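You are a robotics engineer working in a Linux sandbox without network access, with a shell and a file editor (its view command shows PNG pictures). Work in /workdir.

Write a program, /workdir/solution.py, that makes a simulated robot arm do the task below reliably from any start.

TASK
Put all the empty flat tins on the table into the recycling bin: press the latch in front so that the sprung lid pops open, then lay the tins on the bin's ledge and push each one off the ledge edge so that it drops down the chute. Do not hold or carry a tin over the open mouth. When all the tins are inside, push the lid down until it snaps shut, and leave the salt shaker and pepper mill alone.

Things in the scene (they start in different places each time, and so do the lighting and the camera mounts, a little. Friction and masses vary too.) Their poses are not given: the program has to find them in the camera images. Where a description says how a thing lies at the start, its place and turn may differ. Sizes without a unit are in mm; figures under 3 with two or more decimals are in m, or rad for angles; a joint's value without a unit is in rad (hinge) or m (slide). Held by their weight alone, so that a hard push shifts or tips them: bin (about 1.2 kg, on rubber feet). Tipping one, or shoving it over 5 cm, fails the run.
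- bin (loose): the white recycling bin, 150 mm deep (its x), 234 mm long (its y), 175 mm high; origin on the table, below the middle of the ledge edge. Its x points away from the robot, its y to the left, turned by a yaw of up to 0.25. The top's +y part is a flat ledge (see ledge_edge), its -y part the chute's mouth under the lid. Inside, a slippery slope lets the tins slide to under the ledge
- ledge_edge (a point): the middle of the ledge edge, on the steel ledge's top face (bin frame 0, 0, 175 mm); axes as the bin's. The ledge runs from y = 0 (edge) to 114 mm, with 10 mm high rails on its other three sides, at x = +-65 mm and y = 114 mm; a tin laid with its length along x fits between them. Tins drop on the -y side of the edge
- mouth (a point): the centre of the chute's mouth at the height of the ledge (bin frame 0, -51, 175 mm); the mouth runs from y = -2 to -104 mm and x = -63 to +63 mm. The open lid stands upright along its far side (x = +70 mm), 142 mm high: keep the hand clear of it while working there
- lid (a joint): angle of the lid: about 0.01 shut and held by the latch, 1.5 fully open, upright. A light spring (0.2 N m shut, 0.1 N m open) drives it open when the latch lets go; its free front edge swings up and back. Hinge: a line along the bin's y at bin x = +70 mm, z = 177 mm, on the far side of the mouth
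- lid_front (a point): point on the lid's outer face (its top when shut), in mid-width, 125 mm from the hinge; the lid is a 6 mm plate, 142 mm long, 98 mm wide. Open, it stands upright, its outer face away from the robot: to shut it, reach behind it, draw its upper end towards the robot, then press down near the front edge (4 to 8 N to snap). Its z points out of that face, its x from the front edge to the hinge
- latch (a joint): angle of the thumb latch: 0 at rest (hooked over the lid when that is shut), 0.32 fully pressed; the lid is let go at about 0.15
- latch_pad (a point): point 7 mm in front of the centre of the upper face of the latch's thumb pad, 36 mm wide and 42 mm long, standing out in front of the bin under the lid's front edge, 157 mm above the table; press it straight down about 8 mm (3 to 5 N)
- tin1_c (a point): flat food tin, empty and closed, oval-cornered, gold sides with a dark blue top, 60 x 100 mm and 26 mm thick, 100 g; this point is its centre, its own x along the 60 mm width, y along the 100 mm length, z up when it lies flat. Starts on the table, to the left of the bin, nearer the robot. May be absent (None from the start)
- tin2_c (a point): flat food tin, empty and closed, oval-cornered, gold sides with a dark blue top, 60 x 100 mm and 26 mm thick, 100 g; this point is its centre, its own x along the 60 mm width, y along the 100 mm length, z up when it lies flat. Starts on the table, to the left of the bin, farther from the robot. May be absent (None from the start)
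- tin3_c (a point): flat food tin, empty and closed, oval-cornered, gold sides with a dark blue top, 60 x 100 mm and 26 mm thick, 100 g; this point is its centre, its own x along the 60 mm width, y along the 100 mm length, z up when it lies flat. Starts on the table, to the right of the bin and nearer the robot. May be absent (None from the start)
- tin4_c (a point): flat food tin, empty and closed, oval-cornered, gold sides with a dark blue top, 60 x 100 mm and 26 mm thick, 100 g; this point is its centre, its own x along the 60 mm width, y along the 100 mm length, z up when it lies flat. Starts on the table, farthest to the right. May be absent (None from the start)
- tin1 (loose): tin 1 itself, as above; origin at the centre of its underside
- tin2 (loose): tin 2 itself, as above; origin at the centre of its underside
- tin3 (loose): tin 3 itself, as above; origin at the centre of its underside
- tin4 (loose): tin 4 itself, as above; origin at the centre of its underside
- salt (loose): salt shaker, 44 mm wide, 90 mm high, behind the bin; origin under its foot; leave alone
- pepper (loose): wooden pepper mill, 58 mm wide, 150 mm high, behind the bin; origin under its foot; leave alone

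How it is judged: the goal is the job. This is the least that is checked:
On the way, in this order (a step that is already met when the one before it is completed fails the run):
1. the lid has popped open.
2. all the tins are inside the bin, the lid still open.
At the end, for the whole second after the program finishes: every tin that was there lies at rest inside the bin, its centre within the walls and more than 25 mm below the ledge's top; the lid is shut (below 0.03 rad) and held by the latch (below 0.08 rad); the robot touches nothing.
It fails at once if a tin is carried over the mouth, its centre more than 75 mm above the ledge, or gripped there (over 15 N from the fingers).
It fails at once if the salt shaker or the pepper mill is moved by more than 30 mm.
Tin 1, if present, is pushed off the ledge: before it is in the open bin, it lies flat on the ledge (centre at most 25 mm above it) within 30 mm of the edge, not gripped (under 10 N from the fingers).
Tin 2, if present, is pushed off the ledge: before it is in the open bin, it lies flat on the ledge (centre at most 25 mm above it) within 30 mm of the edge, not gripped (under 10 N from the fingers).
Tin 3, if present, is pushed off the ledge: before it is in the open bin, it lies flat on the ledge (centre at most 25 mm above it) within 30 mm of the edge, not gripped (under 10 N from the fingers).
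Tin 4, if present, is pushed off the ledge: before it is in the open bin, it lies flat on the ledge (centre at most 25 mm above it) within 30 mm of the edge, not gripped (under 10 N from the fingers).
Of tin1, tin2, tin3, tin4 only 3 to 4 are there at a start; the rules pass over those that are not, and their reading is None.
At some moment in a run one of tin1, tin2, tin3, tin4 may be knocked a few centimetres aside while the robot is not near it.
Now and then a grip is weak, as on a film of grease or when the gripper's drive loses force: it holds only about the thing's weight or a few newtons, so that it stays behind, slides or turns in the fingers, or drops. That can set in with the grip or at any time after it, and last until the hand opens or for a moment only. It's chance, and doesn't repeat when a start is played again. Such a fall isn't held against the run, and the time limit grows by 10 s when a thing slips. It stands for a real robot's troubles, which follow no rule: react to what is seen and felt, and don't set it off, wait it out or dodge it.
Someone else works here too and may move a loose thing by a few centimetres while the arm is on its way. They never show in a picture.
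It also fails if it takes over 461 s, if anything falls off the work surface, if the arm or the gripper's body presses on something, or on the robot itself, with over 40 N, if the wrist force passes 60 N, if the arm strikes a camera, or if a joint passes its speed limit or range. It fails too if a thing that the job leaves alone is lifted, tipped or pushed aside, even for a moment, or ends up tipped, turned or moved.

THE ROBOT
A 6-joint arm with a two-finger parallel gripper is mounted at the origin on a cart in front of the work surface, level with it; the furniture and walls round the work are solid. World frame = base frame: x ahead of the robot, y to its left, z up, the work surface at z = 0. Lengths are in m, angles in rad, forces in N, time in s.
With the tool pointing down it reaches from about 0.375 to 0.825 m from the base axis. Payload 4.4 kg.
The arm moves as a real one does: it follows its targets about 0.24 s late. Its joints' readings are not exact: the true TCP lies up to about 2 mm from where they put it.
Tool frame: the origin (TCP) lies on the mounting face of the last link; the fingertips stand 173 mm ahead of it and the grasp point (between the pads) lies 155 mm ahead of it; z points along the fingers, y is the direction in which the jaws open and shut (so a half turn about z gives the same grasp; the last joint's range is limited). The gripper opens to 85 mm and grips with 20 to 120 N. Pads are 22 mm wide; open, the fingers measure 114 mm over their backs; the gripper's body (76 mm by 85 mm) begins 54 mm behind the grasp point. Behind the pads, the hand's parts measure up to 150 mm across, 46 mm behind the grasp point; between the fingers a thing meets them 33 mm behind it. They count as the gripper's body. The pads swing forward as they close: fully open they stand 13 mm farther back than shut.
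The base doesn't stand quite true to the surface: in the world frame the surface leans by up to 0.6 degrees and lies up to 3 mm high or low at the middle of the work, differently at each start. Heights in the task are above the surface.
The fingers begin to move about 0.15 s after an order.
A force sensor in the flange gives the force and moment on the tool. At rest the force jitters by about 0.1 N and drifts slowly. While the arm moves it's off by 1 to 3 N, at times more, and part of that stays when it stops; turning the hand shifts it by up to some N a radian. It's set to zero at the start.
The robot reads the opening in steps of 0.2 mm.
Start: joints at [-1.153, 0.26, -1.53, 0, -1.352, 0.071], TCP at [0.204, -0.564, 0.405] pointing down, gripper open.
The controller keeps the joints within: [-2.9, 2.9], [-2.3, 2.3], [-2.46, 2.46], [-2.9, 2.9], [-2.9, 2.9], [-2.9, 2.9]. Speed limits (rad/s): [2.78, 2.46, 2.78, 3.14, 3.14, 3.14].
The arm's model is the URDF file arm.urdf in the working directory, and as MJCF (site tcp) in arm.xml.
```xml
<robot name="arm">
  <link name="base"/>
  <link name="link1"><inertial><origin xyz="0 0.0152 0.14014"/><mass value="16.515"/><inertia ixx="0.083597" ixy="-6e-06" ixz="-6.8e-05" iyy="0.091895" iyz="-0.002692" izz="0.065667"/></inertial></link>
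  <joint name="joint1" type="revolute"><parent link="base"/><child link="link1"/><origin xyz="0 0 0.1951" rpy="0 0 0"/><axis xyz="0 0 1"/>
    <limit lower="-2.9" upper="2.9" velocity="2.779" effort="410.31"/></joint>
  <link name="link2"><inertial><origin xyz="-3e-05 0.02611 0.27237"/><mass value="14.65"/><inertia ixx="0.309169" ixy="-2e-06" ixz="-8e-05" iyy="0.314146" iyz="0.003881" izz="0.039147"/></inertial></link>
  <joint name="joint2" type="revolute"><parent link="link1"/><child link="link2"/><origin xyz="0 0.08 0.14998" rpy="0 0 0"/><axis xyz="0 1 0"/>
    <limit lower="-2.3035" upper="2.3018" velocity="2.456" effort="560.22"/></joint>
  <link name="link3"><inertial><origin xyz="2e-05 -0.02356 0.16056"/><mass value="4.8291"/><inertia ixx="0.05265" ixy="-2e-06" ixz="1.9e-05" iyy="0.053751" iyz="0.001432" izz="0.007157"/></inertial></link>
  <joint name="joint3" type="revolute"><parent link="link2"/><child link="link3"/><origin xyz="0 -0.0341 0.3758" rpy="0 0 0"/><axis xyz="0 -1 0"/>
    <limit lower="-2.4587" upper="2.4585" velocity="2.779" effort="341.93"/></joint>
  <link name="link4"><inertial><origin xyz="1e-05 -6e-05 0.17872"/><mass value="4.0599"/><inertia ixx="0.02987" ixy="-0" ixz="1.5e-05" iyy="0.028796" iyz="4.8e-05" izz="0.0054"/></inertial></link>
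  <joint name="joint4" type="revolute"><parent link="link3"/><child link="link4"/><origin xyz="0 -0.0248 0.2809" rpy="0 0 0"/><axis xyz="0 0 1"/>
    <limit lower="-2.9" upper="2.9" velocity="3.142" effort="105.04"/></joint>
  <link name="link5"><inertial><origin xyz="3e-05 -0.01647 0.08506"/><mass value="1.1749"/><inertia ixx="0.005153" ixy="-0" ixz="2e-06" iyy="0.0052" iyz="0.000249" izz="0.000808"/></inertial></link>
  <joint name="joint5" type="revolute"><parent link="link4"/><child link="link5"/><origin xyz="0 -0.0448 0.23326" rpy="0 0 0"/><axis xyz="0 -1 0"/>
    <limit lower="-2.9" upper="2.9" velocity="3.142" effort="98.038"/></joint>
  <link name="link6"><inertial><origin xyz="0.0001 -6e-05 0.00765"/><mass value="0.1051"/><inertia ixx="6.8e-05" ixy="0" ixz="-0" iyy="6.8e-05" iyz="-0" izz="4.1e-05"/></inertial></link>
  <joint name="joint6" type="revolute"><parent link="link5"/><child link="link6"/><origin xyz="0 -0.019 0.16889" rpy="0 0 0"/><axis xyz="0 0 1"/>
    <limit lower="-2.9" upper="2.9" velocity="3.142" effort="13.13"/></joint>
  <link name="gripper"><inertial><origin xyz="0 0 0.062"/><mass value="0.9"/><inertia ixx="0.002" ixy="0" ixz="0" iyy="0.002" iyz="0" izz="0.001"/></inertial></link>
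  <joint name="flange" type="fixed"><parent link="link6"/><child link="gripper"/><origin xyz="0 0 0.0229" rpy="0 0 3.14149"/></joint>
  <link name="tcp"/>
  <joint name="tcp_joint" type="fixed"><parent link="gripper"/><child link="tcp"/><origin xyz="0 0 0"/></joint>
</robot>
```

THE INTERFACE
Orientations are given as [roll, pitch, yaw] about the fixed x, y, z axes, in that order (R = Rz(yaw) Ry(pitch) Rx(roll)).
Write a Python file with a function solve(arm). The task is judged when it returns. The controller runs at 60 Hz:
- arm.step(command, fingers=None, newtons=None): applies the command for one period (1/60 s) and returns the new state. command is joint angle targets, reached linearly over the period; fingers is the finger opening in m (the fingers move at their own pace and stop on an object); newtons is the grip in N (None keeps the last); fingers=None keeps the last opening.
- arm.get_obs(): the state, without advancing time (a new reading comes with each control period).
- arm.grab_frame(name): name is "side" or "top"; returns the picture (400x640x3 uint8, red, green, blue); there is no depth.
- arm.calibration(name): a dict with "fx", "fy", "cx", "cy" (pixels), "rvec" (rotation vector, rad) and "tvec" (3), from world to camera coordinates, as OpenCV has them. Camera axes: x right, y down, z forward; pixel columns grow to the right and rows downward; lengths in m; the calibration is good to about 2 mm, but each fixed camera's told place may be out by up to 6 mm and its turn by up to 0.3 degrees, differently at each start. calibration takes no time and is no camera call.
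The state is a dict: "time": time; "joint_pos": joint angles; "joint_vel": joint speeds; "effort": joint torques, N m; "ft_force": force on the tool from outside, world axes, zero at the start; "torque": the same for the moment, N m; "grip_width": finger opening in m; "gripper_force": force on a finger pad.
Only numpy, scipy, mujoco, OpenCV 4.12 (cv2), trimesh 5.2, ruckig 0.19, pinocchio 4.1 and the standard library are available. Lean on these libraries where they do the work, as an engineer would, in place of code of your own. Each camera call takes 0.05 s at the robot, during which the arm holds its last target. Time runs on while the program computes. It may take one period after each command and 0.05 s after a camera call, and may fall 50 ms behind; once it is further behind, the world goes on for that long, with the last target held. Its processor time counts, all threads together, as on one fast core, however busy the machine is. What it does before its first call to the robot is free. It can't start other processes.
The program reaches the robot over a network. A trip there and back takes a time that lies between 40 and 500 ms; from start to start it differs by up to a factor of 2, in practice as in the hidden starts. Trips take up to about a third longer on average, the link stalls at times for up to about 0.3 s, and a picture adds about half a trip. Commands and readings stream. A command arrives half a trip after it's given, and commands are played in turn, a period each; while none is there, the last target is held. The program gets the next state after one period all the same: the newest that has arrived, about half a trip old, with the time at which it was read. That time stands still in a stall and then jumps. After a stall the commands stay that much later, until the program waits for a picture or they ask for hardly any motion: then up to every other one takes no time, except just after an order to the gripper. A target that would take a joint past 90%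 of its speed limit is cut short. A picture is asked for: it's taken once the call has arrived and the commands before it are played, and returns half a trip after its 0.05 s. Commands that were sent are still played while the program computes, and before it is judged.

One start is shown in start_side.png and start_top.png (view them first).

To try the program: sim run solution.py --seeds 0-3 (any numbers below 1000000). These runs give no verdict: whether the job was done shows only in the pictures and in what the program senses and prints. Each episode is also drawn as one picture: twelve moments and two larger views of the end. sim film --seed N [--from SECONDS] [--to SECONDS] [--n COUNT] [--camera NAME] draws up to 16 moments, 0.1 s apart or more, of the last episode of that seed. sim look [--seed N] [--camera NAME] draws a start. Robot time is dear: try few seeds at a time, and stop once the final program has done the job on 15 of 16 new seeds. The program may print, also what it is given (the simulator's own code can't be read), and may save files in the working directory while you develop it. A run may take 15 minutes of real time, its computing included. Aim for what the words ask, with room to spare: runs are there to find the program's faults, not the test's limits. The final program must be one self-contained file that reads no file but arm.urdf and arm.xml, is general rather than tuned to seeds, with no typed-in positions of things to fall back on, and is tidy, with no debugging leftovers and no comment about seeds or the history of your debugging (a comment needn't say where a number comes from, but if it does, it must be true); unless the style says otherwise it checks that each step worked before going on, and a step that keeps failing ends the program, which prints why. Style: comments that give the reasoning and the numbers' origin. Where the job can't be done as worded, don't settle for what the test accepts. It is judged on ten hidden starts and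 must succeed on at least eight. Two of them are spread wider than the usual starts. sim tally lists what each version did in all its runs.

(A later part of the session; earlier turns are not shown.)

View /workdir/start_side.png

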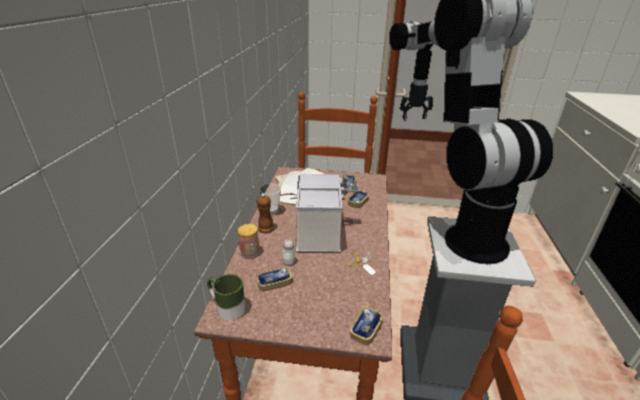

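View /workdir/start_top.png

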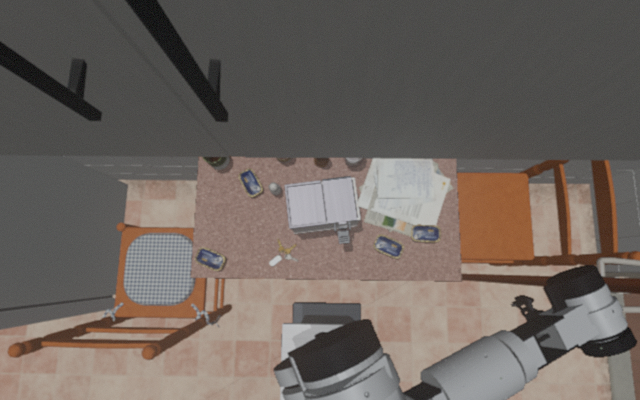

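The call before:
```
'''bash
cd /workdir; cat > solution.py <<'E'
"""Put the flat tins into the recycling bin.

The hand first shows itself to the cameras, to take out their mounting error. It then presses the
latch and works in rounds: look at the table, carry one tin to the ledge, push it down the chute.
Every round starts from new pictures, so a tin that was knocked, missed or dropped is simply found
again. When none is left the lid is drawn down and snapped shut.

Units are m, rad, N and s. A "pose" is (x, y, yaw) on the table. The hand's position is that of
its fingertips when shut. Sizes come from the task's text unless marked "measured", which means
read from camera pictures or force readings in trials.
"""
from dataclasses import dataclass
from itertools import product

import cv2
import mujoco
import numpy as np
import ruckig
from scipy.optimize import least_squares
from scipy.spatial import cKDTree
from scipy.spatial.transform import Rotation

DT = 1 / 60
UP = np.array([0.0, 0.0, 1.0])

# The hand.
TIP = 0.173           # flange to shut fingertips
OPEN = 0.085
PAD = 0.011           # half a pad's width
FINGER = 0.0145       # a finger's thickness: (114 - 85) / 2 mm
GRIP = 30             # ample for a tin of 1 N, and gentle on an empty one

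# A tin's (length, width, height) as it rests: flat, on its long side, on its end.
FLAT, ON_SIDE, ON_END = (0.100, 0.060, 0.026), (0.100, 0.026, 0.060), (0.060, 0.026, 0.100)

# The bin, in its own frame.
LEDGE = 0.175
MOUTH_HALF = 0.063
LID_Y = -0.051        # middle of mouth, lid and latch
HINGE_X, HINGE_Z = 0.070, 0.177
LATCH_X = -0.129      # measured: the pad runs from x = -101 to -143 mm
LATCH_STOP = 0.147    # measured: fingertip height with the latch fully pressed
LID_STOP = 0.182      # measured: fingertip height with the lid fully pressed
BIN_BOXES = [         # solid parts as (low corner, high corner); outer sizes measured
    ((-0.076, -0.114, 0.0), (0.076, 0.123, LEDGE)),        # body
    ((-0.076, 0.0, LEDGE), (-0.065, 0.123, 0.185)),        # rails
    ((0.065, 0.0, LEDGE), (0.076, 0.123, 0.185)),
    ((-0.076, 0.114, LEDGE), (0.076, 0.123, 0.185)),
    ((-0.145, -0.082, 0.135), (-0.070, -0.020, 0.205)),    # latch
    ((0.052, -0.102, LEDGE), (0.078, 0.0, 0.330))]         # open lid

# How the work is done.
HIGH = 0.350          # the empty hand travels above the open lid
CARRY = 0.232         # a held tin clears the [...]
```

View /workdir/pics/a.png

View /workdir/pics/b.png

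```text
[0.59  0.037 0.208] 0.83 0.0
    [0.633 0.263 1.42 ] Grasp(shift=0, opening=0.085, height=0.004, room=np.float64(0.032953494603045745)) [0.03  0.052 0.17 ] 0.04
    [ 0.483  0.374 -1.122] Grasp(shift=0, opening=0.085, height=0.004, room=np.float64(0.09879396133329942)) [0.   0.06 0.08] 0.02
    [ 0.416 -0.214 -1.462] Grasp(shift=0, opening=0.085, height=0.004, room=np.float64(0.10617755548398279)) [-0.078 -0.045  0.17 ] 0.06
[ 0.604  0.083 -0.256] 0.64 0.0
    [0.587 0.31  0.42 ] Grasp(shift=0.024, opening=0.076, height=0.004, room=np.float64(0.004565481745173281)) None 0.24
      nudge (array([0.519, 0.28 , 0.012]), array([0.558, 0.297, 0.012]), array([[-0.408,  0.913,  0.   ],
       [ 0.913,  0.408,  0.   ],
       [ 0.   ,  0.   , -1.   ]])) 0.35
    [ 0.475 -0.388 -1.782] Grasp(shift=0, opening=0.085, height=0.004, room=np.float64(0.034862922851496385)) [-0.078 -0.045  0.08 ] 0.05
    [ 0.404 -0.196 -1.542] Grasp(shift=0, opening=0.085, height=0.004, room=np.float64(0.11575816960023255)) [-0.078 -0.045  0.17 ] 0.06
[ 0.573  0.012 -0.224] 0.69 0.0
    [0.58  0.254 0.4  ] Grasp(shift=0, opening=0.076, height=0.004, room=np.float64(0.018025786722875935)) [0.03  0.052 0.08 ] 0.02
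    [0.526 0.401 1.4  ] Grasp(shift=0, opening=0.085, height=0.004, room=np.float64(0.08065726410772696)) [0.03  0.052 0.08 ] 0.02
    [ 0.461 -0.33  -1.862] Grasp(shift=0, opening=0.085, height=0.004, room=np.float64(0.12099673544504534)) [-0.078 -0.045  0.17 ] 0.08
    [ 0.429 -0.123 -1.122] Grasp(shift=0.024, opening=0.076, height=0.004, room=np.float64(0.012174963378186118)) [-0.06  -0.104  0.01 ] 0.11
[0.55  0.1   0.032] 0.68 0.0
    [0.558 0.364 1.2  ] Grasp(shift=0, opening=0.085, height=0.004, room=np.float64(0.056513821051215274)) [0.03  0.052 0.08 ] 0.02
    [ 0.418 -0.34   1.16 ] Grasp(shift=0, opening=0.085, height=0.004, room=np.float64(0.05394063235693362)) [-0.078 -0.045  0.17 ] 0.07
    [0.413 0.297 1.5  ] Grasp(shift=0, opening=0.085, height=0.004, room=np.float64(0.03430725547701858)) [0.03  0.052 0.17 ] 0.04
    [ 0.406 -0.201 -1.442] Grasp(shift=0, opening=0.085, height=0.004, room=np.float64(0.06292411021979971)) [-0.045 -0.078  0.17 ] 0.07
[ 0.546  0.131 -0.224] 0.62 0.0
    [0.605 0.372 1.32 ] Grasp(shift=0, opening=0.085, height=0.004, room=np.float64(0.0330860041892491)) [0.03  0.052 0.08 ] 0.02
    [0.466 0.333 1.06 ] Grasp(shift=0.024, opening=0.076, height=0.004, room=np.float64(0.011597442484637486)) [0.03  0.052 0.01 ] 0.02
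    [ 0.441 -0.401 -1.762] Grasp(shift=0, opening=0.085, height=0.004, room=np.float64(0.020025623932276356)) [-0.052 -0.03   0.17 ] 0.03
    [ 0.389 -0.165  1.1  ] Grasp(shift=0, opening=0.085, height=0.004, room=np.float64(0.14010588633516935)) [-0.045 -0.078  0.17 ] 0.06
[ 0.582  0.015 -0.12 ] 0.56 0.0
    [0.624 0.338 0.7  ] Grasp(shift=0, opening=0.085, height=0.004, room=np.float64(0.07091371724732094)) [0.03  0.052 0.08 ] 0.02
    [0.511 0.248 0.8  ] Grasp(shift=0, opening=0.085, height=0.004, room=np.float64(0.04262457738109093)) [0.03  0.052 0.17 ] 0.03
    [ 0.409 -0.408 -1.822] Grasp(shift=0, opening=0.085, height=0.004, room=np.float64(0.28703547510513616)) [-0.078 -0.045  0.08 ] 0.05
[ 0.558  0.097 -0.064] 0.55 0.0
    [0.514 0.428 1.74 ] Grasp(shift=0, opening=0.085, height=0.004, room=np.float64(0.1631352895117953)) [0.03  0.052 0.08 ] 0.02
    [ 0.438 -0.215 -1.722] Grasp(shift=0, opening=0.085, height=0.004, room=np.float64(0.031770590775639804)) [-0.104 -0.06   0.08 ] 0.08
    [ 0.386 -0.405 -1.882] Grasp(shift=0, opening=0.085, height=0.004, room=np.float64(0.11439022949524635)) [-0.078 -0.045  0.08 ] 0.05
[ 0.583  0.177 -0.144] 0.56 0.0
    [ 0.448 -0.259 -0.942] Grasp(shift=-0.024, opening=0.085, height=0.004, room=np.float64(0.020159556133594964)) [-0.104 -0.06   0.01 ] 0.08
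    [ 0.421  0.302 -1.242] Grasp(shift=0, opening=0.085, height=0.004, room=np.float64(0.029226344639986773)) [0.03  0.052 0.17 ] 0.03
    [ 0.385 -0.353 -1.542] Grasp(shift=0, opening=0.085, height=0.004, room=np.float64(0.025349943671846998)) [-0.052 -0.03   0.17 ] 0.03
[0.576 0.136 0.136] 0.55 0.0
    [0.489 0.424 1.36 ] Grasp(shift=0, opening=0.085, height=0.004, room=np.float64(0.13146362797824385)) [0.03  0.052 0.08 ] 0.02
    [ 0.459 -0.127 -1.322] Grasp(shift=0, opening=0.085, height=0.004, room=np.float64(0.10762769661953887)) [-0.06  -0.104  0.08 ] 0.07
    [ 0.445 -0.344 -1.302] Grasp(shift=0, opening=0.085, height=0.004, room=np.float64(0.13041176592117376)) [-0.045 -0.078  0.08 ] 0.04
[0.628 0.065 0.12 ] 0.6 0.0
    [0.615 0.25  0.   ] Grasp(shift=-0.024, opening=0.076, height=0.004, room=np.float64(-0.006157627634002225)) None 0.21
      nudge (array([0.69 , 0.25 , 0.012]), array([0.566, 0.25 , 0.012]), array([[ 0.,  1.,  0.],
       [ 1., -0.,  0.],
       [ 0.,  0., -1.]])) 1.46
    [ 0.543  0.429 -0.762] Grasp(shift=0, opening=0.085, height=0.004, room=np.float64(0.10969596090254943)) [-0.03   0.052  0.08 ] 0.02
    [ 0.448 -0.149 -1.442] Grasp(shift=0, opening=0.085, height=0.004, room=np.float64(0.08114542270628188)) [-0.06  -0.104  0.08 ] 0.07
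    [ 0.389 -0.322 -1.702] Grasp(shift=0, opening=0.085, height=0.004, room=np.float64(0.09618646571142687)) [-0.078 -0.045  0.08 ] 0.04
[ 0.617  0.024 -0.184] 0.57 0.0
    [0.602 0.275 0.94 ] Grasp(shift=0, opening=0.085, height=0.004, room=np.float64(0.040669294362776456)) [0.03  0.052 0.08 ] 0.02
    [ 0.507  0.396 -0.862] Grasp(shift=0, opening=0.085, height=0.004, room=np.float64(0.09073448089877204)) [-0.03   0.052  0.08 ] 0.03
    [ 0.433 -0.403 -1.102] Grasp(shift=0, opening=0.085, height=0.004, room=np.float64(0.10779363832306443)) [-0.03  -0.052  0.17 ] 0.03
    [ 0.393 -0.218 -1.262] Grasp(shift=0, opening=0.085, height=0.004, room=np.float64(0.10374746501992442)) [-0.045 -0.078  0.17 ] 0.06
[ 0.587  0.017 -0.248] 0.56 0.0
    [0.611 0.286 1.48 ] Grasp(shift=0, opening=0.085, height=0.004, room=np.float64(0.042746556218236836)) [0.   0.06 0.08] 0.02
    [0.398 0.31  0.86 ] Grasp(shift=0, opening=0.085, height=0.004, room=np.float64(0.118804885712546)) [0.   0.06 0.08] 0.02
    [ 0.384 -0.339 -1.862] Grasp(shift=0, opening=0.085, height=0.004, room=np.float64(0.23908960666814488)) [-0.078 -0.045  0.08 ] 0.05
open 0.0 [0.213 0.211]
gate 0.0 [0.187 0.198]
hover 0.0 [0.412 0.535]
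laid 0.0 [0.434 0.221]
pushed 0.0 [0.443 0.241]
in 0.0 [0.216 0.212]
behind 0.0 [0.277 0.319]
low 0.0 [0.738 0.334]
shut 0.0 [0.008 0.006]
(np.float64(-0.010063642258831915), np.float64(0.05080384674485218), np.float64(0.014407346410207467))
```

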